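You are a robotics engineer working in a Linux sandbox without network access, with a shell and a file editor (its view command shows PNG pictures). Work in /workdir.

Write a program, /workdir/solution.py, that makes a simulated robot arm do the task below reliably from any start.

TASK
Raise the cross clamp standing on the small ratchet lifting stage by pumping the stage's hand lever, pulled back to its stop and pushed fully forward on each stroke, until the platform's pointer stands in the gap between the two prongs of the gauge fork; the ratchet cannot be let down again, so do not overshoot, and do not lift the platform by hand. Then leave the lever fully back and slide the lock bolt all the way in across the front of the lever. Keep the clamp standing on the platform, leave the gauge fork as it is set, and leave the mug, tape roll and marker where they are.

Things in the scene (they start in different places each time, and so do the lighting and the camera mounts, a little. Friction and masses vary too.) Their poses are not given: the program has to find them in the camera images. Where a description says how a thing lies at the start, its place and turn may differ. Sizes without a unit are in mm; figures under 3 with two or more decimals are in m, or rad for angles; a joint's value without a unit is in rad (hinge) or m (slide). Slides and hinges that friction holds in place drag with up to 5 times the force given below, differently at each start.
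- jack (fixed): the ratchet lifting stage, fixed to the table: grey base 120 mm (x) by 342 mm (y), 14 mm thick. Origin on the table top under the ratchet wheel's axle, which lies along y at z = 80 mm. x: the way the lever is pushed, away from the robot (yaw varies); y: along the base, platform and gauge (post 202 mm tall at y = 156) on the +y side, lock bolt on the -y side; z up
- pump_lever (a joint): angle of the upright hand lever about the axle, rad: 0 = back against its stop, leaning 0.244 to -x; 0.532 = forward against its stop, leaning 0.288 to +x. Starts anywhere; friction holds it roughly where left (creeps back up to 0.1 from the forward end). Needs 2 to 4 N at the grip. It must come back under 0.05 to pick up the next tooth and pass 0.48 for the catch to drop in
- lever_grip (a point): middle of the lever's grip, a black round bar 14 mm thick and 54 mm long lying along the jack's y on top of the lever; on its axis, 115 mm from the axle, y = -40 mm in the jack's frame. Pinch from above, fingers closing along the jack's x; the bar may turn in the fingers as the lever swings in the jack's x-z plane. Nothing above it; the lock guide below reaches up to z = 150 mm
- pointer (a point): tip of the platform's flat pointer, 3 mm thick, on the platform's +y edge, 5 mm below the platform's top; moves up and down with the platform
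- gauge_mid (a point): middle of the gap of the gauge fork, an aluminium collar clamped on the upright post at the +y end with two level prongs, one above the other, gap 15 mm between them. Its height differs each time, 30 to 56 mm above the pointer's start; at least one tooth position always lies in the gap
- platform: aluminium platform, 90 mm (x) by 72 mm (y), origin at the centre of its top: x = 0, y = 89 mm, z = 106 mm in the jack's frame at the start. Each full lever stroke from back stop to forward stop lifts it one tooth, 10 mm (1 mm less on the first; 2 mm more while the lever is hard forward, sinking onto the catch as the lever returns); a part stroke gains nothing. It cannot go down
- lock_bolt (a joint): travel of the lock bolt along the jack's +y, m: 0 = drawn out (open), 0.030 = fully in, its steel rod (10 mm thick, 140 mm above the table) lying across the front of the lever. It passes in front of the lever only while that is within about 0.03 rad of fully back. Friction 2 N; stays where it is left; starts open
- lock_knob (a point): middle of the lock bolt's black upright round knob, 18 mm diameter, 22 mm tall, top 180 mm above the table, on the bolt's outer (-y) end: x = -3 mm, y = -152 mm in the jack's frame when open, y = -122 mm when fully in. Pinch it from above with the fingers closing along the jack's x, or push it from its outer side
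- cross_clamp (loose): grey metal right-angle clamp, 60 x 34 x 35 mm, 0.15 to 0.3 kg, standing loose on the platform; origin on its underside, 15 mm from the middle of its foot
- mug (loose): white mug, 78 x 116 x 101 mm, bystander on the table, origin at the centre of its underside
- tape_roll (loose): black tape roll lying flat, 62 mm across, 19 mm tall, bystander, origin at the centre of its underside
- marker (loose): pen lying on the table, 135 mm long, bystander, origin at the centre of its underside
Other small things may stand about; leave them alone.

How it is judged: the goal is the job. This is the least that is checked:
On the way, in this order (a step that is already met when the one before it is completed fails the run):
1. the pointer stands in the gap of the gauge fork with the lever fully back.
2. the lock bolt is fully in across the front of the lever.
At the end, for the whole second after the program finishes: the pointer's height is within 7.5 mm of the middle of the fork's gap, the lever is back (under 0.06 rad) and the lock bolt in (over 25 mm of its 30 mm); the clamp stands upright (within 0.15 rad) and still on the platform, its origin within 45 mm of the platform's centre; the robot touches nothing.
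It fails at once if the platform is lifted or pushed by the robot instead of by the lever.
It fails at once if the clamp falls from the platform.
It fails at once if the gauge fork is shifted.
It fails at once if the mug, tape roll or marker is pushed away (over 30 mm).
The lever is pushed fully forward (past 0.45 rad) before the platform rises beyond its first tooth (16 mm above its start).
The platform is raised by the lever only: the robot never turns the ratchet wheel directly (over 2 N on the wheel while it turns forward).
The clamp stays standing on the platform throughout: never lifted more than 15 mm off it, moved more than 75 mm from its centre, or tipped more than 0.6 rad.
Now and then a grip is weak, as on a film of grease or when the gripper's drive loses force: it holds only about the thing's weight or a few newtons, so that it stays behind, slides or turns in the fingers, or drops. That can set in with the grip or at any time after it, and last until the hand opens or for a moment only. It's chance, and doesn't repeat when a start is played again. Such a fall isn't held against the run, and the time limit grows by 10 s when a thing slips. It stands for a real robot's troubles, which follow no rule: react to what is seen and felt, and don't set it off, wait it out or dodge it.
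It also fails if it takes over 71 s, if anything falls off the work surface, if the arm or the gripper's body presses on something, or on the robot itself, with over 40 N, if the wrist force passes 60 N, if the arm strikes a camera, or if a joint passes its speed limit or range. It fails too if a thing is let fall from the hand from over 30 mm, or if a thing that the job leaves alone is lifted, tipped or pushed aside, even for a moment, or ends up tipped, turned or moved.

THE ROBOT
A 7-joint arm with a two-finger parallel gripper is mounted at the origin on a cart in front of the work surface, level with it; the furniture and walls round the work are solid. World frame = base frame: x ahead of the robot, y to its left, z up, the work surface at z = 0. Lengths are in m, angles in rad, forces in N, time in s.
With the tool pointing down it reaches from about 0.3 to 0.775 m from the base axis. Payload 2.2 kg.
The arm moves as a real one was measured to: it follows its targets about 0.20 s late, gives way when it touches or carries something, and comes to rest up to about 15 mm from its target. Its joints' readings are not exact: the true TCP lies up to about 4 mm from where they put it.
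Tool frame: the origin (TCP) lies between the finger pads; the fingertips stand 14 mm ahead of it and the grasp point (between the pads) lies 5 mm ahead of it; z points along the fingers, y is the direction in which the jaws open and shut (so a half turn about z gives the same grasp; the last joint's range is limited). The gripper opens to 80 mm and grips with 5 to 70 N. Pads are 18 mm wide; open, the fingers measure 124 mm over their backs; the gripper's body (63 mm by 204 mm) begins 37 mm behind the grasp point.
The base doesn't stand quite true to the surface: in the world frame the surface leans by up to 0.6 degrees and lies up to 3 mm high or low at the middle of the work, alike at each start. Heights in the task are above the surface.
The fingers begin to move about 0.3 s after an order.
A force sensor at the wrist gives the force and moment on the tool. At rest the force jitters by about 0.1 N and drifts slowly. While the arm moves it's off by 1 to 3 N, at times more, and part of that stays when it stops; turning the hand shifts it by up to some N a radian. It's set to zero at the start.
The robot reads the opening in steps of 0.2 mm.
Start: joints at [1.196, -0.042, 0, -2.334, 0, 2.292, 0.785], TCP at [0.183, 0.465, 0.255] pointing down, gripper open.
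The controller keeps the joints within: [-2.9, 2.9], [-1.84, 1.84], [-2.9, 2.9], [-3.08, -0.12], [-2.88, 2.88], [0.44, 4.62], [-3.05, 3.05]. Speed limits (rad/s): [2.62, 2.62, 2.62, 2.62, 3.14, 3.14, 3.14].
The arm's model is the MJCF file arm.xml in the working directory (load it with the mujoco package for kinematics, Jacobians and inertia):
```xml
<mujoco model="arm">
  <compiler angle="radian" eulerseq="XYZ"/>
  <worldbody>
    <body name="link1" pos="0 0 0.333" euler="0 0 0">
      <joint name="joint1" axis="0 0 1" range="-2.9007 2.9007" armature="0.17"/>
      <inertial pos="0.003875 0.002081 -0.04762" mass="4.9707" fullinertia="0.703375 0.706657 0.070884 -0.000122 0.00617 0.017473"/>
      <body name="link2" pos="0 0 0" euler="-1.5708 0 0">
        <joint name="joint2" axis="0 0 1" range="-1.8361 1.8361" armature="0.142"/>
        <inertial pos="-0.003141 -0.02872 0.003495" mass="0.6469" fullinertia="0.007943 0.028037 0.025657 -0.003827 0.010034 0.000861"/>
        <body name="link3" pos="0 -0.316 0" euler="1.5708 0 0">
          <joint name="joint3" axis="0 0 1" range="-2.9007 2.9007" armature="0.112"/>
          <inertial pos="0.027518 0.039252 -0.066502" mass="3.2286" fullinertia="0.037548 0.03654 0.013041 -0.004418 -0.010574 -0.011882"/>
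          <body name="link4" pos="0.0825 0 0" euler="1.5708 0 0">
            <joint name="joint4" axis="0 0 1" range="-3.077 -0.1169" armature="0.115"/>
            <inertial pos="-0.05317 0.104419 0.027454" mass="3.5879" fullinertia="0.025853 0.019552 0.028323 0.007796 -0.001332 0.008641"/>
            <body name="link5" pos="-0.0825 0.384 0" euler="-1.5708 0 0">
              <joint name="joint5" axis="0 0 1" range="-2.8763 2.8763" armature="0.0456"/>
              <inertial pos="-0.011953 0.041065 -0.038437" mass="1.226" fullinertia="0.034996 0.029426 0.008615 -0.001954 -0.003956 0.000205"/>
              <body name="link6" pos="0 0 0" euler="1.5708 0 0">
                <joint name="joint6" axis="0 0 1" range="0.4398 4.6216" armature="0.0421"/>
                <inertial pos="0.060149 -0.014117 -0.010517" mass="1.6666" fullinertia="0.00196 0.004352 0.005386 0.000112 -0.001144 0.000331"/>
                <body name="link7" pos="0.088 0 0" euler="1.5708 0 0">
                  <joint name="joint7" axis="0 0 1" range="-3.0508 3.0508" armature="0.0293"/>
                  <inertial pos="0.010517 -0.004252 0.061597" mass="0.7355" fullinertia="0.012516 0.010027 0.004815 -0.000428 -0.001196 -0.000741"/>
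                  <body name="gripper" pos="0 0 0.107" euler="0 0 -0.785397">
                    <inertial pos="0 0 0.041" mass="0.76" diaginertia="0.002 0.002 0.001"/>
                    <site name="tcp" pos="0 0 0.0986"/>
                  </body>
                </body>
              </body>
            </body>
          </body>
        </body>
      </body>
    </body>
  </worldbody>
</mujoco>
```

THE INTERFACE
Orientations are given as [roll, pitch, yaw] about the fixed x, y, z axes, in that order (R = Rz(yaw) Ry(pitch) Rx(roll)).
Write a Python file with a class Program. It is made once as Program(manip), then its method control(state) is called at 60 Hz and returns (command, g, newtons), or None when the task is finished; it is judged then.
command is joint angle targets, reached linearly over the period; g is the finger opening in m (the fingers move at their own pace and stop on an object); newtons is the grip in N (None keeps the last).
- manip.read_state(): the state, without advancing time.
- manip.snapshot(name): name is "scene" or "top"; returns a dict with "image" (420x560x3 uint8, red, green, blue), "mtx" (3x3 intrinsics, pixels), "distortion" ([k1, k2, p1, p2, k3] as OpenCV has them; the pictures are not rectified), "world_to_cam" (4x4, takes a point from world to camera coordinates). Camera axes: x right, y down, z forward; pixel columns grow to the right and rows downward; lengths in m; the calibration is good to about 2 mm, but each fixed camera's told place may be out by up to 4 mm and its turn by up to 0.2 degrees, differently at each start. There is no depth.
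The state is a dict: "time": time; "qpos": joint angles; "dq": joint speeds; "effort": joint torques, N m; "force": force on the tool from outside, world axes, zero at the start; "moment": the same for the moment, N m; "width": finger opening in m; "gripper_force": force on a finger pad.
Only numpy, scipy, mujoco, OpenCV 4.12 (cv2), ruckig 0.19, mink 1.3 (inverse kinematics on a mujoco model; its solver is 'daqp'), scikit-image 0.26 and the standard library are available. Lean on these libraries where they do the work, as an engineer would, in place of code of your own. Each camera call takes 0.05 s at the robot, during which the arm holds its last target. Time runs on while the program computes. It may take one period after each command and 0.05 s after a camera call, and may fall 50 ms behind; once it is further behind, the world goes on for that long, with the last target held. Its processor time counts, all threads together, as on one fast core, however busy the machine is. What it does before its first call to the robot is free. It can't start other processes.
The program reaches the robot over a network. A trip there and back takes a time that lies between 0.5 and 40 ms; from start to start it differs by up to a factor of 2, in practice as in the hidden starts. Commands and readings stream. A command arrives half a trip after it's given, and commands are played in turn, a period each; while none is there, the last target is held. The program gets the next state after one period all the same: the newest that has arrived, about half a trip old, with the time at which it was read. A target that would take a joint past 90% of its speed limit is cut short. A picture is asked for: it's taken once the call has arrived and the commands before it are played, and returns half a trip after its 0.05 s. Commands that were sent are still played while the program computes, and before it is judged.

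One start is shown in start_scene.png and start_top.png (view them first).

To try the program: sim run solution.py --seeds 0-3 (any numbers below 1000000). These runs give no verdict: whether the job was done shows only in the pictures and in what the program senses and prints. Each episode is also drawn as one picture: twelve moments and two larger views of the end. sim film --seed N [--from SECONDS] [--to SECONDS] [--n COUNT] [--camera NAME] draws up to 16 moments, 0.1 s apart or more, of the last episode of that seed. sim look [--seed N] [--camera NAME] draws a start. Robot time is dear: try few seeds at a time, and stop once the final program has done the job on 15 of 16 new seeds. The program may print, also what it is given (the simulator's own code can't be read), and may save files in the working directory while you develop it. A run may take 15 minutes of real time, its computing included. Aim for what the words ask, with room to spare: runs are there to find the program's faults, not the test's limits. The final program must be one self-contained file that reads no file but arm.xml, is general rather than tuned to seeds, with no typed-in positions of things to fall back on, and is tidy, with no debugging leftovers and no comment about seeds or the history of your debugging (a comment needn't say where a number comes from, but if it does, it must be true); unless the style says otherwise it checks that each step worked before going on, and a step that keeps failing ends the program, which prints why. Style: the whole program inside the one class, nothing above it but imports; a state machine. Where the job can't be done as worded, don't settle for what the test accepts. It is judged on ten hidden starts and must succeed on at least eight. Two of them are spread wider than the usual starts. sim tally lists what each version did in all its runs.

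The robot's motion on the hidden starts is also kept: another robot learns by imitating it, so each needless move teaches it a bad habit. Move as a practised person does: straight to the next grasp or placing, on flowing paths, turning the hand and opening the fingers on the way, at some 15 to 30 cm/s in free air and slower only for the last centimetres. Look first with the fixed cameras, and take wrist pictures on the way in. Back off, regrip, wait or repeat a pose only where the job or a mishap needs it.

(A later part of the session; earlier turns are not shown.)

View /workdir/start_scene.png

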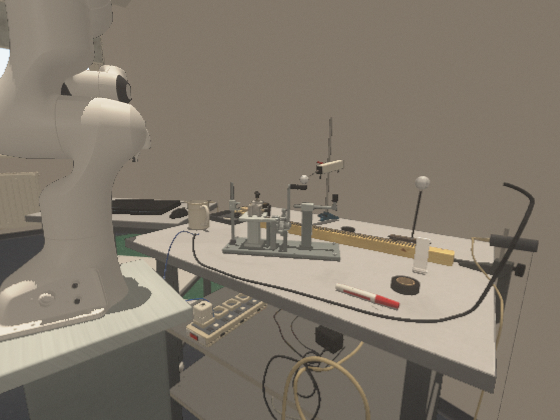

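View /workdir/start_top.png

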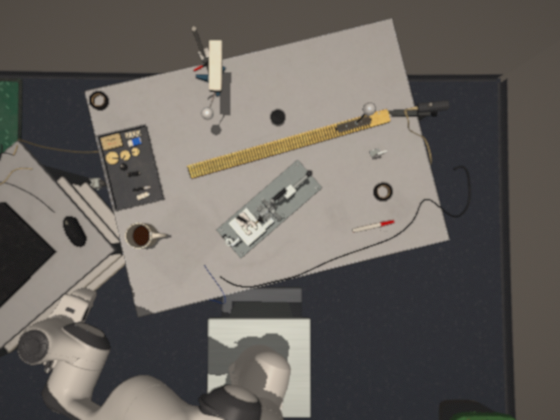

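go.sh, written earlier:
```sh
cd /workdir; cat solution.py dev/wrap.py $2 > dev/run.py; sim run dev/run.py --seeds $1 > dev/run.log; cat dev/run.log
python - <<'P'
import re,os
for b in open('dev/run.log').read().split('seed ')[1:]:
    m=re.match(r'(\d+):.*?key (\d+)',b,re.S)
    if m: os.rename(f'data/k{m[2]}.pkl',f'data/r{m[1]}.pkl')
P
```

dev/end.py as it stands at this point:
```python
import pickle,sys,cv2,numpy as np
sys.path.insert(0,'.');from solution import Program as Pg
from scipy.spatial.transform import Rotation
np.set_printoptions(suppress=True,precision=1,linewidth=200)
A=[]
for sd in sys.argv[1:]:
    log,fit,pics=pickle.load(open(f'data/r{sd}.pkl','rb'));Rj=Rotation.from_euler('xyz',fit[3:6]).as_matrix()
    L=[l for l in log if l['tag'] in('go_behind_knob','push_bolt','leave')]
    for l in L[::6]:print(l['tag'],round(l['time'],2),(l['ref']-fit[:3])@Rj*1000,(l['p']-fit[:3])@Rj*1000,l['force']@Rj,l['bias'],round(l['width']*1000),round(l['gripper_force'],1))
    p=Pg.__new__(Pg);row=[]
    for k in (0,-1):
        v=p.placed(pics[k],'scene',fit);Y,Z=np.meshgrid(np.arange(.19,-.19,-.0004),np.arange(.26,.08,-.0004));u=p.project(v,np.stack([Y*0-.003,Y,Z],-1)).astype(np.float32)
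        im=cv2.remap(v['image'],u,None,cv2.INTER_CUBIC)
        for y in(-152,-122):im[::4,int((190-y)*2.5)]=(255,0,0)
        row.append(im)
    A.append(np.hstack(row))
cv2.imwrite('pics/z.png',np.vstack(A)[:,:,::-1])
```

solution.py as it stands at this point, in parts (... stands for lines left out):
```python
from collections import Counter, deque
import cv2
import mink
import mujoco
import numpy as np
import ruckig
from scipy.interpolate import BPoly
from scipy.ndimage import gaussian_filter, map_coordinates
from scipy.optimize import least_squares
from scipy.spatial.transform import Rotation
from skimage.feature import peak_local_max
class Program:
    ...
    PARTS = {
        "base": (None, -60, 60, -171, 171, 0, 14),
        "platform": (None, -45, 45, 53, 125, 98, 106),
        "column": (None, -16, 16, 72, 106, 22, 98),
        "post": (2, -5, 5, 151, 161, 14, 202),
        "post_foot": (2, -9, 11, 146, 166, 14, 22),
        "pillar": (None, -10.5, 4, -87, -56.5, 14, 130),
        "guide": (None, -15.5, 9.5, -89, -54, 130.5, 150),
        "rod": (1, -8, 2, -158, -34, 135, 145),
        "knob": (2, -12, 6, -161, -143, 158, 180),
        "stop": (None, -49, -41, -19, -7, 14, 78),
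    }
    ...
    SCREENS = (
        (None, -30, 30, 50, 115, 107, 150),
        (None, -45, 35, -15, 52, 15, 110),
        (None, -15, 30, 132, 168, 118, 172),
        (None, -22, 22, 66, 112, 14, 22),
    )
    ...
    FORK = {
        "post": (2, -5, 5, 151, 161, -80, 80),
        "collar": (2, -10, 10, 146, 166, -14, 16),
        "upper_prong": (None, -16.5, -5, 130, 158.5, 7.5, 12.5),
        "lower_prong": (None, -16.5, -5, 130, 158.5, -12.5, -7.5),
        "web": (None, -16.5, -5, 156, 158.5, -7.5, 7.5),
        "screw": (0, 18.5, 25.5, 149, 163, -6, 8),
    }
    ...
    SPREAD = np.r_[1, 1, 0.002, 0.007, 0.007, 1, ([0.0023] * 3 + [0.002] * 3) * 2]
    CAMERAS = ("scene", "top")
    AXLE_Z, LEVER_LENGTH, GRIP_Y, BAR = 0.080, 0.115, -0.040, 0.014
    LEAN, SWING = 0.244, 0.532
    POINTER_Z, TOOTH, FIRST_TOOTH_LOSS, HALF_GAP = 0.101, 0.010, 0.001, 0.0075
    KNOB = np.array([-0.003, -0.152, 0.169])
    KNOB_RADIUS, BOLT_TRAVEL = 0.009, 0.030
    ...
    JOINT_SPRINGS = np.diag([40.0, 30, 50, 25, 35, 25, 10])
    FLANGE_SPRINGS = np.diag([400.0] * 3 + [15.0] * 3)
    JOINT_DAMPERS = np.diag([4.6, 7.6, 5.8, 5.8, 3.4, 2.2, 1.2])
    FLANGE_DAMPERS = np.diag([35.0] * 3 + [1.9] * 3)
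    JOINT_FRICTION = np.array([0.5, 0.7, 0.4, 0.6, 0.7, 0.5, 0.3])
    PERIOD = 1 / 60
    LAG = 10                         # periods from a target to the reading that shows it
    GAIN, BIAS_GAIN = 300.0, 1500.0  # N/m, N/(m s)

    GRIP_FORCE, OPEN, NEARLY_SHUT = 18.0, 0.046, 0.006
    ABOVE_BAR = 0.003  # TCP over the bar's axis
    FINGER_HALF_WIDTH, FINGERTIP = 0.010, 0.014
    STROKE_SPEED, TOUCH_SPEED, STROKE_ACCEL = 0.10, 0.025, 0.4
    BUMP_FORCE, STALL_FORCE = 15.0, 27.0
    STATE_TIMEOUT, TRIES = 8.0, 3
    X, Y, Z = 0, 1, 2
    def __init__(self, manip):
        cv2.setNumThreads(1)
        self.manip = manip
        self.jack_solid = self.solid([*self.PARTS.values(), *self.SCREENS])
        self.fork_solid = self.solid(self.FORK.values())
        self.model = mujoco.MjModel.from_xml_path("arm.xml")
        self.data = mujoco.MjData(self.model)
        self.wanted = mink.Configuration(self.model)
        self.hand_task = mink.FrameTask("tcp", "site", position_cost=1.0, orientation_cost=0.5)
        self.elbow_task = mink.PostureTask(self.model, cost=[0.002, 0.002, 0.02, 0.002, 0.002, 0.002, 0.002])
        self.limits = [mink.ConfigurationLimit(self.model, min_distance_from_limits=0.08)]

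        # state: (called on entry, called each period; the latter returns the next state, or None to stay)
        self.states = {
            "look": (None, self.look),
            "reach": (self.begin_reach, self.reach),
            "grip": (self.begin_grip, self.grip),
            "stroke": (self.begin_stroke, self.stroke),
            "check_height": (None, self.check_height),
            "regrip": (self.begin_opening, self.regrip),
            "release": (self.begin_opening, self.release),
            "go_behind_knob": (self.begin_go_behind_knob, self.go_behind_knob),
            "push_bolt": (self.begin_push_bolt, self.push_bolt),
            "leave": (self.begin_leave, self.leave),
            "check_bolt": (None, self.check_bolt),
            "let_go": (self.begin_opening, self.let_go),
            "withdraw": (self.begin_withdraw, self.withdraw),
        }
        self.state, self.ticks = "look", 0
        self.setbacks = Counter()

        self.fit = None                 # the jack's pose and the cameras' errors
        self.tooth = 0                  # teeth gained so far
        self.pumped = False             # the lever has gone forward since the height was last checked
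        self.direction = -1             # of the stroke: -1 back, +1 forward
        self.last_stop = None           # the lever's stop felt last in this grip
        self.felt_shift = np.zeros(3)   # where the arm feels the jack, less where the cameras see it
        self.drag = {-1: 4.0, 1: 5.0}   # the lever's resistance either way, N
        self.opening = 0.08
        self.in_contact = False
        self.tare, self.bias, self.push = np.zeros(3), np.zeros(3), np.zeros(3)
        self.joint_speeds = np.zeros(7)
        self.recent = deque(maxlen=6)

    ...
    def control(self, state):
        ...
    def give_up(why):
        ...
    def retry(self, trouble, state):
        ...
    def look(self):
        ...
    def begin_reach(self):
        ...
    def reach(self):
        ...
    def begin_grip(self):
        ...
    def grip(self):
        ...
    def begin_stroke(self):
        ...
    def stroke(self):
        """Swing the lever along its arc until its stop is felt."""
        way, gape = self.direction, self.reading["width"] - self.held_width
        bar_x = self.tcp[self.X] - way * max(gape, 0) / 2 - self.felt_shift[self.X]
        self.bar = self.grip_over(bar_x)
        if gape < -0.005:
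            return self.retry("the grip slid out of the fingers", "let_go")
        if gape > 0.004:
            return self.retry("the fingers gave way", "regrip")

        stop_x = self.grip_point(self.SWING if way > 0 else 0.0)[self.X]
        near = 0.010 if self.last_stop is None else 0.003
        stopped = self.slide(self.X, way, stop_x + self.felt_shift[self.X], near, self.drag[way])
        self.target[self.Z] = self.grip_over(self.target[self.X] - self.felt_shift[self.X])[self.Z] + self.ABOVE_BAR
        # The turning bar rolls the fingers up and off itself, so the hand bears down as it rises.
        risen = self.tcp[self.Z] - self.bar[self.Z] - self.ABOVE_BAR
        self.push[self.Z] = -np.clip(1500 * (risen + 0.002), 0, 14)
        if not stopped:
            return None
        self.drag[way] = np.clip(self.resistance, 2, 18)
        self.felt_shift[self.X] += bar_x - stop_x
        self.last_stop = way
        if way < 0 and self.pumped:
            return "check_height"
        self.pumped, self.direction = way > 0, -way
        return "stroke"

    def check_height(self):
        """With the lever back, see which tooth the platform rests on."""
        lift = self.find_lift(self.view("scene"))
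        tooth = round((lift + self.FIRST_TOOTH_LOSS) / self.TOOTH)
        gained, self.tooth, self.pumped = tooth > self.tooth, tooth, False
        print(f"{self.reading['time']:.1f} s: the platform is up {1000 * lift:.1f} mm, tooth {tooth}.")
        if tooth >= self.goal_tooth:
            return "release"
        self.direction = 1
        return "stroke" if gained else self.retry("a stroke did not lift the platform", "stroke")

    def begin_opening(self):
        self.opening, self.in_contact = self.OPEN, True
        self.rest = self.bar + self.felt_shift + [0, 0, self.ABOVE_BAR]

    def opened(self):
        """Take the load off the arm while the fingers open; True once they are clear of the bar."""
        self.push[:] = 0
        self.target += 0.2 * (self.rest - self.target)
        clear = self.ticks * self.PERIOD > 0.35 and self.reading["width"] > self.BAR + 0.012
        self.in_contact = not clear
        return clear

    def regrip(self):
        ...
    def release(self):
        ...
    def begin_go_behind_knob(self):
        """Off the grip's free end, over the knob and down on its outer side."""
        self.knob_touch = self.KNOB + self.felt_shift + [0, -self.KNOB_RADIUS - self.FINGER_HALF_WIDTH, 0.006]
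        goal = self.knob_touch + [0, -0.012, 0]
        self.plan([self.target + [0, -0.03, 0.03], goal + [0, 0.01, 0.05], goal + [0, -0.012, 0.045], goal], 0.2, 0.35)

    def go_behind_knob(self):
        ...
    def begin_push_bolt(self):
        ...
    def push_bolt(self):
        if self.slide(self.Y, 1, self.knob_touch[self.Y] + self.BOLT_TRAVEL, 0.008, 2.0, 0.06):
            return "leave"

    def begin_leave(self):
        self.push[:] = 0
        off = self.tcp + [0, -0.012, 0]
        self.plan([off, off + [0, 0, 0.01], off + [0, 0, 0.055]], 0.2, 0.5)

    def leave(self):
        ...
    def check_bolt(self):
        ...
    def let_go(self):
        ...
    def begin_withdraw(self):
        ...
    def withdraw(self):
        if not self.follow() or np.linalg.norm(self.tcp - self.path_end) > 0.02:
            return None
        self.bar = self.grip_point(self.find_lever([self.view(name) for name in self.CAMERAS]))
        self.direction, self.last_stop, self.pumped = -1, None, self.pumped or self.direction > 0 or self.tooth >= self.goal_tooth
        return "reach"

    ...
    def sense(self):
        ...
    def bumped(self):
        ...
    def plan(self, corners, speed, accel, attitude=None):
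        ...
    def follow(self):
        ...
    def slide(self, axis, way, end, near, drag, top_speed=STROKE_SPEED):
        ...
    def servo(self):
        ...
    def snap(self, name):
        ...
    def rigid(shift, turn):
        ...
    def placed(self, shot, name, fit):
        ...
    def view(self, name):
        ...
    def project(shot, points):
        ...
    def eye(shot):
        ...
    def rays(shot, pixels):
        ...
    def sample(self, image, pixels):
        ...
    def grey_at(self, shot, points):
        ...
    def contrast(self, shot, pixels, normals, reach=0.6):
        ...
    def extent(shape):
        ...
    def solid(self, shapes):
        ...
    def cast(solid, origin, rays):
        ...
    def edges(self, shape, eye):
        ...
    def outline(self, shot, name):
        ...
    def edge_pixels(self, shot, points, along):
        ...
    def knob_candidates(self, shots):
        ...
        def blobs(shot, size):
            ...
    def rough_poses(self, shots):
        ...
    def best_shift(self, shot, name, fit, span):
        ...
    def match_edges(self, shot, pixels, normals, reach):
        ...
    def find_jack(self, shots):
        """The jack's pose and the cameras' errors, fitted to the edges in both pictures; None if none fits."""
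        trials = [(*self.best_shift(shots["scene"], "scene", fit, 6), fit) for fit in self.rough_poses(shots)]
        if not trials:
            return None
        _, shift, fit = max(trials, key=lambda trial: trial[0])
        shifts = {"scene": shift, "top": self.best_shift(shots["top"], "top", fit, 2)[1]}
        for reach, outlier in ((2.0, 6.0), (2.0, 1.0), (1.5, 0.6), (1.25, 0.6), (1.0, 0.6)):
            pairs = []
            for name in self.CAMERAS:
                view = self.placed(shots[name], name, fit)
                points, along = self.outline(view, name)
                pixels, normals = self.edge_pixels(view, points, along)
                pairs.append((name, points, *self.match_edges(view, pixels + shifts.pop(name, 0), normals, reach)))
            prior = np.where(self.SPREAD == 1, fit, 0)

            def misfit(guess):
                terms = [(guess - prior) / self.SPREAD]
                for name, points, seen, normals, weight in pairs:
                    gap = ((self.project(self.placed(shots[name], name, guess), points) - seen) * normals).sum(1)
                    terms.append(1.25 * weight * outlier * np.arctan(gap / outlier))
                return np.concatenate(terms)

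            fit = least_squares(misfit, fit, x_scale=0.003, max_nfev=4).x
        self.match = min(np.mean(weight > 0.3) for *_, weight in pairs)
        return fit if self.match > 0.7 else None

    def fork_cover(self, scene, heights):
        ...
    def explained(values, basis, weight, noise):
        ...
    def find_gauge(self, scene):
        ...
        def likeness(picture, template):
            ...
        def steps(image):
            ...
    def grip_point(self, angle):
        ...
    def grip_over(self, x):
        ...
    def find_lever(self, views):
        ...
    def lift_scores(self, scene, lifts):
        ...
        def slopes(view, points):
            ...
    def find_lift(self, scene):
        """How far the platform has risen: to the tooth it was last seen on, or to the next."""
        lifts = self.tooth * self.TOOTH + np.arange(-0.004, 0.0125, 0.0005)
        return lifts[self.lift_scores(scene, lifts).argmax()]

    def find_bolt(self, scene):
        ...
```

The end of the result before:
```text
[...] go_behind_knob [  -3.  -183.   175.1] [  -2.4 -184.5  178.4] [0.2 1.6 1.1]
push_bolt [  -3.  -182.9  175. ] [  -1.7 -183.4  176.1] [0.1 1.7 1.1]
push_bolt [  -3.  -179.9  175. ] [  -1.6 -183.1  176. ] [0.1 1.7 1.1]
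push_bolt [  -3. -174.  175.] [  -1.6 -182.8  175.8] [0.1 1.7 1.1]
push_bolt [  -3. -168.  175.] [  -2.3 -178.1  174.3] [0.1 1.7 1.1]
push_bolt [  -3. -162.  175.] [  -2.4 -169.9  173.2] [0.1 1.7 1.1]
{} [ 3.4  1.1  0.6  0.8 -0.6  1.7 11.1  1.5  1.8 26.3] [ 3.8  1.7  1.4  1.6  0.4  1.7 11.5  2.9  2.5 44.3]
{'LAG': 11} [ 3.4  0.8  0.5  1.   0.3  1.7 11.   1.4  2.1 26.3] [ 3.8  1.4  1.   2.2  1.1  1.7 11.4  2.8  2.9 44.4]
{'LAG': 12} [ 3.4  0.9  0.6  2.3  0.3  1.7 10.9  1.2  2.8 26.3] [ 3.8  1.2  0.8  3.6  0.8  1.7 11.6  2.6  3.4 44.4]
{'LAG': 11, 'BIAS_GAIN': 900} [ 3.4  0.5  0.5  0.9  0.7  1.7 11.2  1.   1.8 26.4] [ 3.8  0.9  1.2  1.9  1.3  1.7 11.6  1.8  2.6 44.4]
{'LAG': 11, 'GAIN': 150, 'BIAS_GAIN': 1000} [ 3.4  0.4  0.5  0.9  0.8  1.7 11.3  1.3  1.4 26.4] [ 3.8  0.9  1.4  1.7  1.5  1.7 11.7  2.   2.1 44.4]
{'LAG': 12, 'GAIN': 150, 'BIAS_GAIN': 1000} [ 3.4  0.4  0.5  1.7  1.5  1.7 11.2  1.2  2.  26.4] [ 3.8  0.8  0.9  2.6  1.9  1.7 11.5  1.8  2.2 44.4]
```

```bash
cd /workdir; export OMP_NUM_THREADS=1 OPENBLAS_NUM_THREADS=1
python - <<'E'
s=open('solution.py').read()
def rep(a,b):
    global s
    assert s.count(a)==1,a
    s=s.replace(a,b)
rep("LAG = 10 ","LAG = 11 ");rep("GAIN, BIAS_GAIN = 300.0, 1500.0","GAIN, BIAS_GAIN = 200.0, 1000.0")
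rep('''        self.pumped = False             # the lever has gone forward since the height was last checked
''','''        self.unchecked = 0              # forward strokes whose tooth has not been seen
''')
rep('''        self.last_stop = way
        if way < 0 and self.pumped:
            return "check_height"
        self.pumped, self.direction = way > 0, -way
        return "stroke"
''','''        self.bar, self.last_stop = self.grip_over(stop_x), way
        if way < 0 and self.strokes > 0:
            return "check_height"
        return self.reverse()

    def reverse(self):
        self.direction = -self.direction
        self.strokes += self.direction > 0
        return "stroke"
''')
rep("self.unchecked = 0              # forward strokes whose tooth has not been seen","self.strokes = 0                # forward strokes begun")
a=s.index("        gained, self.tooth, self.pumped");b=s.index("    def begin_opening")
s=s[:a]+'''        gained, self.tooth = tooth > self.tooth, tooth
        print(f"{self.reading['time']:.1f} s: the platform is up {1000 * lift:.1f} mm, tooth {tooth}.")
        if tooth > self.goal_tooth:
            return self.give_up("the platform has passed the gauge and cannot be let down")
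        if tooth == self.goal_tooth:
            return "release"
        return self.reverse() if gained else self.retry("a stroke did not lift the platform", self.reverse())

'''+s[b:]
rep('''self.direction, self.last_stop, self.pumped = -1, None, self.pumped or self.direction > 0 or self.tooth >= self.goal_tooth''','''self.direction, self.last_stop = -1, None''')
rep('''        """How far the platform has risen: to the tooth it was last seen on, or to the next."""
        lifts = self.tooth * self.TOOTH + np.arange(-0.004, 0.0125, 0.0005)
''','''        """How far the platform has risen: no less than when last seen, and at most a tooth for each stroke."""
        teeth = np.arange(self.tooth, self.strokes + 1)[:, None]
        lifts = (teeth * self.TOOTH + np.arange(-0.0025, 0.002, 0.0005)).ravel()
''')
rep('''        self.push[:] = 0
        self.target += 0.2 * (self.rest - self.target)
        clear = self.ticks * self.PERIOD > 0.35 and self.reading["width"] > self.BAR + 0.012
        self.in_contact = not clear
''','''        clear = self.ticks * self.PERIOD > 0.35 and self.reading["width"] > self.BAR + 0.012
        self.in_contact = not clear
        self.push[:] = 0 if clear else [2.0 * self.direction, 0, 0]
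        self.target += np.clip(0.2 * (self.rest - self.target), -0.0006, 0.0006)
''')
rep('''        off = self.tcp + [0, -0.012, 0]
        self.plan([off, off + [0, 0, 0.01], off + [0, 0, 0.055]], 0.2, 0.5)''','''        off = self.tcp + [0, -0.014, 0]
        self.plan([off, off, off, off + [0, 0, 0.055]], 0.2, 0.4)''')
rep('''        if self.slide(self.Y, 1, self.knob_touch[self.Y] + self.BOLT_TRAVEL, 0.008, 2.0, 0.06):''','''        drag = 0.5 * np.clip(-self.force[self.Y], 0, 10)
        if self.slide(self.Y, 1, self.knob_touch[self.Y] + self.BOLT_TRAVEL, 0.008, drag, 0.06):''')
rep("self.FINGER_HALF_WIDTH, 0.006]","self.FINGER_HALF_WIDTH, 0.006]")
rep("self.match > 0.7","self.match > 0.65")
open('solution.py','w').write(s)
E
bash dev/go.sh 2-7; python dev/plot.py 0 99 data/r2.pkl data/r5.pkl
```

View /workdir/pics/z.png

```text
seed 2: ran (24.3 s, 0.29 s of it while the program computed)
  peaks (forces smoothed over 0.04 s; joint_speed as a share of its limit): {'wrist_N': 17.91, 'joint_speed': 0.39}
  printed:
    The gap is 43.8 mm above the pointer: 4 strokes.
    9.2 s: the platform is up 9.5 mm, tooth 1.
    12.2 s: the platform is up 19.5 mm, tooth 2.
    15.1 s: the platform is up 29.5 mm, tooth 3.
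    18.1 s: the platform is up 39.0 mm, tooth 4.
    Done: tooth 4, lever back, bolt in 28 mm.
    key 40453361 drag {-1: np.float64(6.434539532791723), 1: np.float64(8.152968912713584)} shift -0.0033
seed 3: ran (27.04 s, 0.31 s of it while the program computed)
  peaks (forces smoothed over 0.04 s; joint_speed as a share of its limit): {'wrist_N': 13.29, 'joint_speed': 0.37}
  printed:
    The gap is 53.0 mm above the pointer: 5 strokes.
    8.9 s: the platform is up 10.0 mm, tooth 1.
    11.9 s: the platform is up 19.0 mm, tooth 2.
    14.8 s: the platform is up 31.0 mm, tooth 3.
    17.8 s: the platform is up 39.5 mm, tooth 4.
    20.8 s: the platform is up 49.0 mm, tooth 5.
    Done: tooth 5, lever back, bolt in 30 mm.
    key 39646609 drag {-1: np.float64(3.794908551124888), 1: np.float64(4.493045377629384)} shift -0.0031
seed 4: ran (29.45 s, 0.28 s of it while the program computed)
  peaks (forces smoothed over 0.04 s; joint_speed as a share of its limit): {'wrist_N': 14.71, 'joint_speed': 0.39}
  printed:
    The gap is 55.0 mm above the pointer: 6 strokes.
    8.4 s: the platform is up 9.5 mm, tooth 1.
    11.3 s: the platform is up 19.5 mm, tooth 2.
    14.3 s: the platform is up 30.0 mm, tooth 3.
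    17.3 s: the platform is up 40.5 mm, tooth 4.
    20.2 s: the platform is up 50.0 mm, tooth 5.
    23.2 s: the platform is up 60.5 mm, tooth 6.
    Done: tooth 6, lever back, bolt in 28 mm.
    key 40521601 drag {-1: np.float64(4.396134706975037), 1: np.float64(5.326265822887173)} shift 0.0014
seed 5: ran (24.05 s, 0.26 s of it while the program computed)
  peaks (forces smoothed over 0.04 s; joint_speed as a share of its limit): {'wrist_N': 16.1, 'joint_speed': 0.46}
  printed:
    The gap is 43.3 mm above the pointer: 4 strokes.
    9.0 s: the platform is up 10.0 mm, tooth 1.
    11.9 s: the platform is up 20.0 mm, tooth 2.
    14.7 s: the platform is up 30.5 mm, tooth 3.
    17.6 s: the platform is up 41.0 mm, tooth 4.
    Done: tooth 4, lever back, bolt in 30 mm.
    key 39716714 drag {-1: np.float64(4.710452889758816), 1: np.float64(3.301073884783364)} shift -0.0058
seed 6: ran (21.17 s, 0.32 s of it while the program computed)
  peaks (forces smoothed over 0.04 s; joint_speed as a share of its limit): {'wrist_N': 17.02, 'joint_speed': 0.4}
  printed:
    The gap is 31.5 mm above the pointer: 3 strokes.
    8.9 s: the platform is up 9.5 mm, tooth 1.
    11.8 s: the platform is up 20.0 mm, tooth 2.
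    14.7 s: the platform is up 30.0 mm, tooth 3.
    Done: tooth 3, lever back, bolt in 31 mm.
    key 39666990 drag {-1: np.float64(5.32888871353888), 1: np.float64(7.202567143397439)} shift -0.0041
seed 7: ran (23.45 s, 0.29 s of it while the program computed)
  peaks (forces smoothed over 0.04 s; joint_speed as a share of its limit): {'wrist_N': 13.67, 'joint_speed': 0.42}
  printed:
    The gap is 34.8 mm above the pointer: 4 strokes.
    8.3 s: the platform is up 9.0 mm, tooth 1.
    11.3 s: the platform is up 19.0 mm, tooth 2.
    14.2 s: the platform is up 29.0 mm, tooth 3.
    17.2 s: the platform is up 39.5 mm, tooth 4.
    Done: tooth 4, lever back, bolt in 28 mm.
    key 40372696 drag {-1: np.float64(4.723384911463363), 1: np.float64(4.655455870626514)} shift -0.0036
seed 2 drawn, picture: /workdir/pics/film_76_2.png
seed 3 drawn, picture: /workdir/pics/film_76_3.png
seed 4 drawn, picture: /workdir/pics/film_76_4.png
seed 5 drawn, picture: /workdir/pics/film_76_5.png
seed 6 drawn, picture: /workdir/pics/film_76_6.png
seed 7 drawn, picture: /workdir/pics/film_76_7.png
6 run
```

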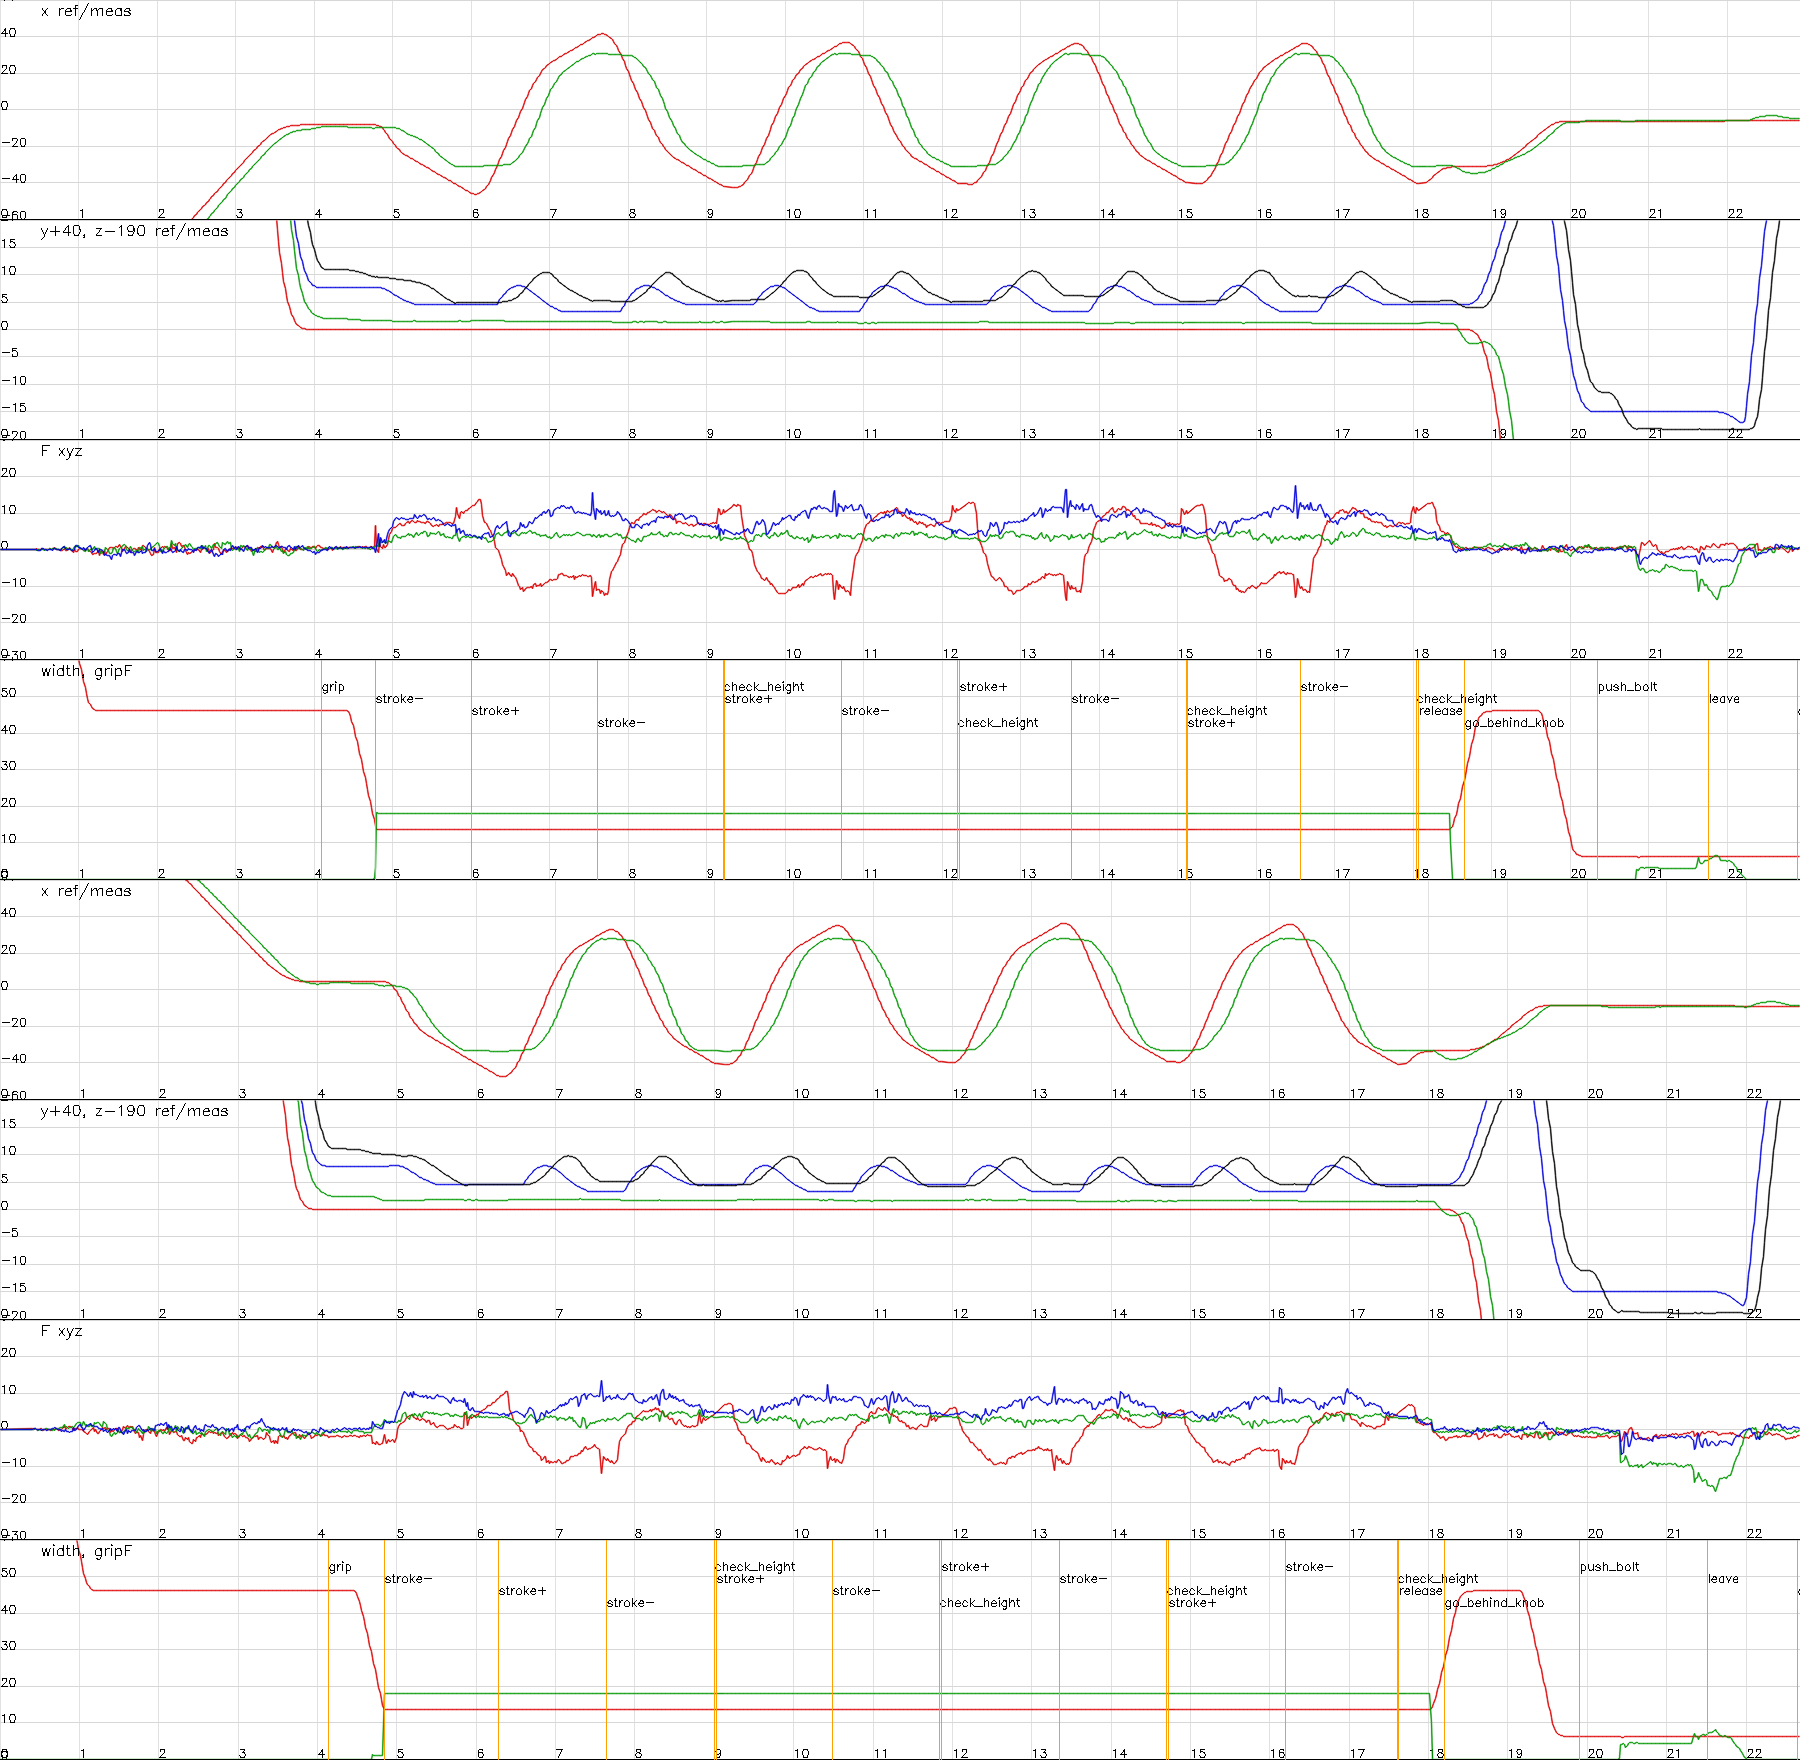

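```bash
cd /workdir; export OMP_NUM_THREADS=1 OPENBLAS_NUM_THREADS=1
cat > dev/audit.py <<'E'
import pickle,sys,cv2,numpy as np
sys.path.insert(0,'.');from solution import Program as Pg
from scipy.spatial.transform import Rotation
np.set_printoptions(suppress=True,precision=1,linewidth=200)
A=[];RES={}
for sd in sys.argv[1:]:
    log,fit,pics=pickle.load(open(f'data/r{sd}.pkl','rb'));Rj=Rotation.from_euler('xyz',fit[3:6]).as_matrix()
    cur=[None];p=Pg(type('M',(),{'snapshot':lambda s,n:cur[0]})());p.fit=fit
    def V(x):cur[0]=x;return p.view('scene')
    p.first_view=V(pics[0]);out=[];lifts=np.arange(-.004,.072,.00025)
    for x in pics:
        if x['state']=='check_height':
            s=p.lift_scores(V(x),lifts);j=s.argmax();out.append(f"{lifts[j]*1000:.1f}({s[j]:.2f}/{s[abs(lifts-lifts[j])>.007].max():.2f})");RES.setdefault(round(lifts[j]*100),[]).append(lifts[j]*1000);last=lifts[j]
    S=[l for l in log if l['tag'].startswith('stroke')];g=lambda k:np.array([l[k] for l in S]);P=(g('p')-fit[:3])@Rj
    dz=(P[:,2]-np.array([p.grip_over(x)[2] for x in P[:,0]-g('shift')[:,0]]))*1000
    B=[l for l in log if l['tag']=='push_bolt'];pb=(B[-1]['p']-fit[:3])@Rj*1000
    G=p.find_gauge(p.first_view)
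    print(sd,f'yaw {np.degrees(fit[5]):.0f} w',(g('width').min()*1e3).round(1),(g('width').max()*1e3).round(1),'gF',g('gripper_force')[10:].min().round(1),'dz',dz.min().round(1),dz.max().round(1),'y',np.ptp(P[:,1]*1000).round(1),'span',np.ptp(P[:,0]*1000).round(1),'bolt',pb,f'gauge {G[0]*1000:.1f} ({G[1]:.2f}) off {(last-G[0])*1000:.1f}',*out)
    for k in (0,-1):
        v=V(pics[k]);Y,Z=np.meshgrid(np.arange(.18,.09,-.0004),np.arange(.23,.09,-.0004));u=p.project(v,np.stack([Y*0-.012,Y,Z],-1)).astype(np.float32)
        im=cv2.remap(v['image'],u,None,cv2.INTER_CUBIC);im=np.clip((im-30.)*1.4,0,255).astype(np.uint8)
        for z in(-7.5,7.5):im[int((230-101-G[0]*1000-z)*2.5),:30]=(255,0,0)
        cv2.putText(im,sd,(5,15),0,.5,(255,255,0));A.append(im)
print({k:(np.mean(v).round(2).item(),len(v)) for k,v in sorted(RES.items())})
while len(A)%8:A.append(A[0]*0)
cv2.imwrite('pics/z.png',np.vstack([np.hstack(A[i:i+8]) for i in range(0,len(A),8)])[:,:,::-1])
E
python dev/audit.py 0 1 2 3 4 5 6 7
```

View /workdir/pics/z.png

```text
0 yaw 14 w 13.6 14.6 gF 17.9 dz 2.3 6.3 y 0.3 span 61.4 bolt [   1.4 -139.1  175. ] gauge 33.5 (0.66) off -4.0 9.5(0.79/0.26) 19.8(0.73/0.17) 29.5(0.69/0.26)
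1 yaw 19 w 13.6 13.6 gF 17.9 dz 2.4 7.0 y 0.4 span 61.5 bolt [   1.4 -143.4  175.7] gauge 43.0 (0.78) off -3.7 9.8(0.65/0.22) 19.5(0.72/0.24) 29.5(0.62/0.25) 39.3(0.59/0.27)
2 yaw 17 w 13.6 14.6 gF 17.9 dz 3.2 6.9 y 0.6 span 61.7 bolt [  -6.  -143.3  171.8] gauge 43.8 (0.79) off -4.7 9.5(0.76/0.16) 19.5(0.79/0.19) 29.3(0.70/0.21) 39.0(0.69/0.25)
3 yaw 15 w 13.6 15.3 gF 18.0 dz 1.9 5.5 y 0.8 span 61.5 bolt [  -5.3 -141.1  172.1] gauge 53.0 (0.76) off -3.7 10.0(0.37/0.25) 19.3(0.29/0.20) 31.0(0.26/0.21) 39.8(0.29/0.22) 49.3(0.39/0.19)
4 yaw 16 w 13.6 14.6 gF 17.9 dz 2.2 5.8 y 0.3 span 61.6 bolt [  -1.1 -142.5  172.4] gauge 55.0 (0.86) off 5.5 9.8(0.82/0.33) 19.5(0.65/0.23) 30.0(0.71/0.24) 40.3(0.60/0.36) 50.0(0.55/0.32) 60.5(0.53/0.28)
5 yaw 39 w 13.6 13.6 gF 17.9 dz 2.6 5.8 y 0.5 span 61.7 bolt [  -9.5 -140.2  171.1] gauge 43.3 (0.90) off -2.2 10.0(0.62/0.19) 20.0(0.55/0.19) 30.3(0.51/0.13) 41.0(0.45/0.18)
6 yaw 18 w 13.6 15.3 gF 17.9 dz 2.9 6.4 y 0.5 span 61.7 bolt [  -6.7 -140.5  172.5] gauge 31.5 (0.91) off -1.7 9.3(0.82/0.23) 20.0(0.76/0.20) 29.8(0.69/0.26)
7 yaw 21 w 13.6 14.6 gF 17.9 dz 1.9 5.6 y 0.3 span 61.6 bolt [  -6.3 -141.6  172.3] gauge 34.8 (0.88) off 4.5 9.0(0.66/0.19) 18.8(0.46/0.13) 29.3(0.63/0.15) 39.3(0.51/0.10)
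{1: (9.59, 8), 2: (19.53, 8), 3: (29.81, 8), 4: (39.75, 6), 5: (49.63, 2), 6: (60.5, 1)}
```

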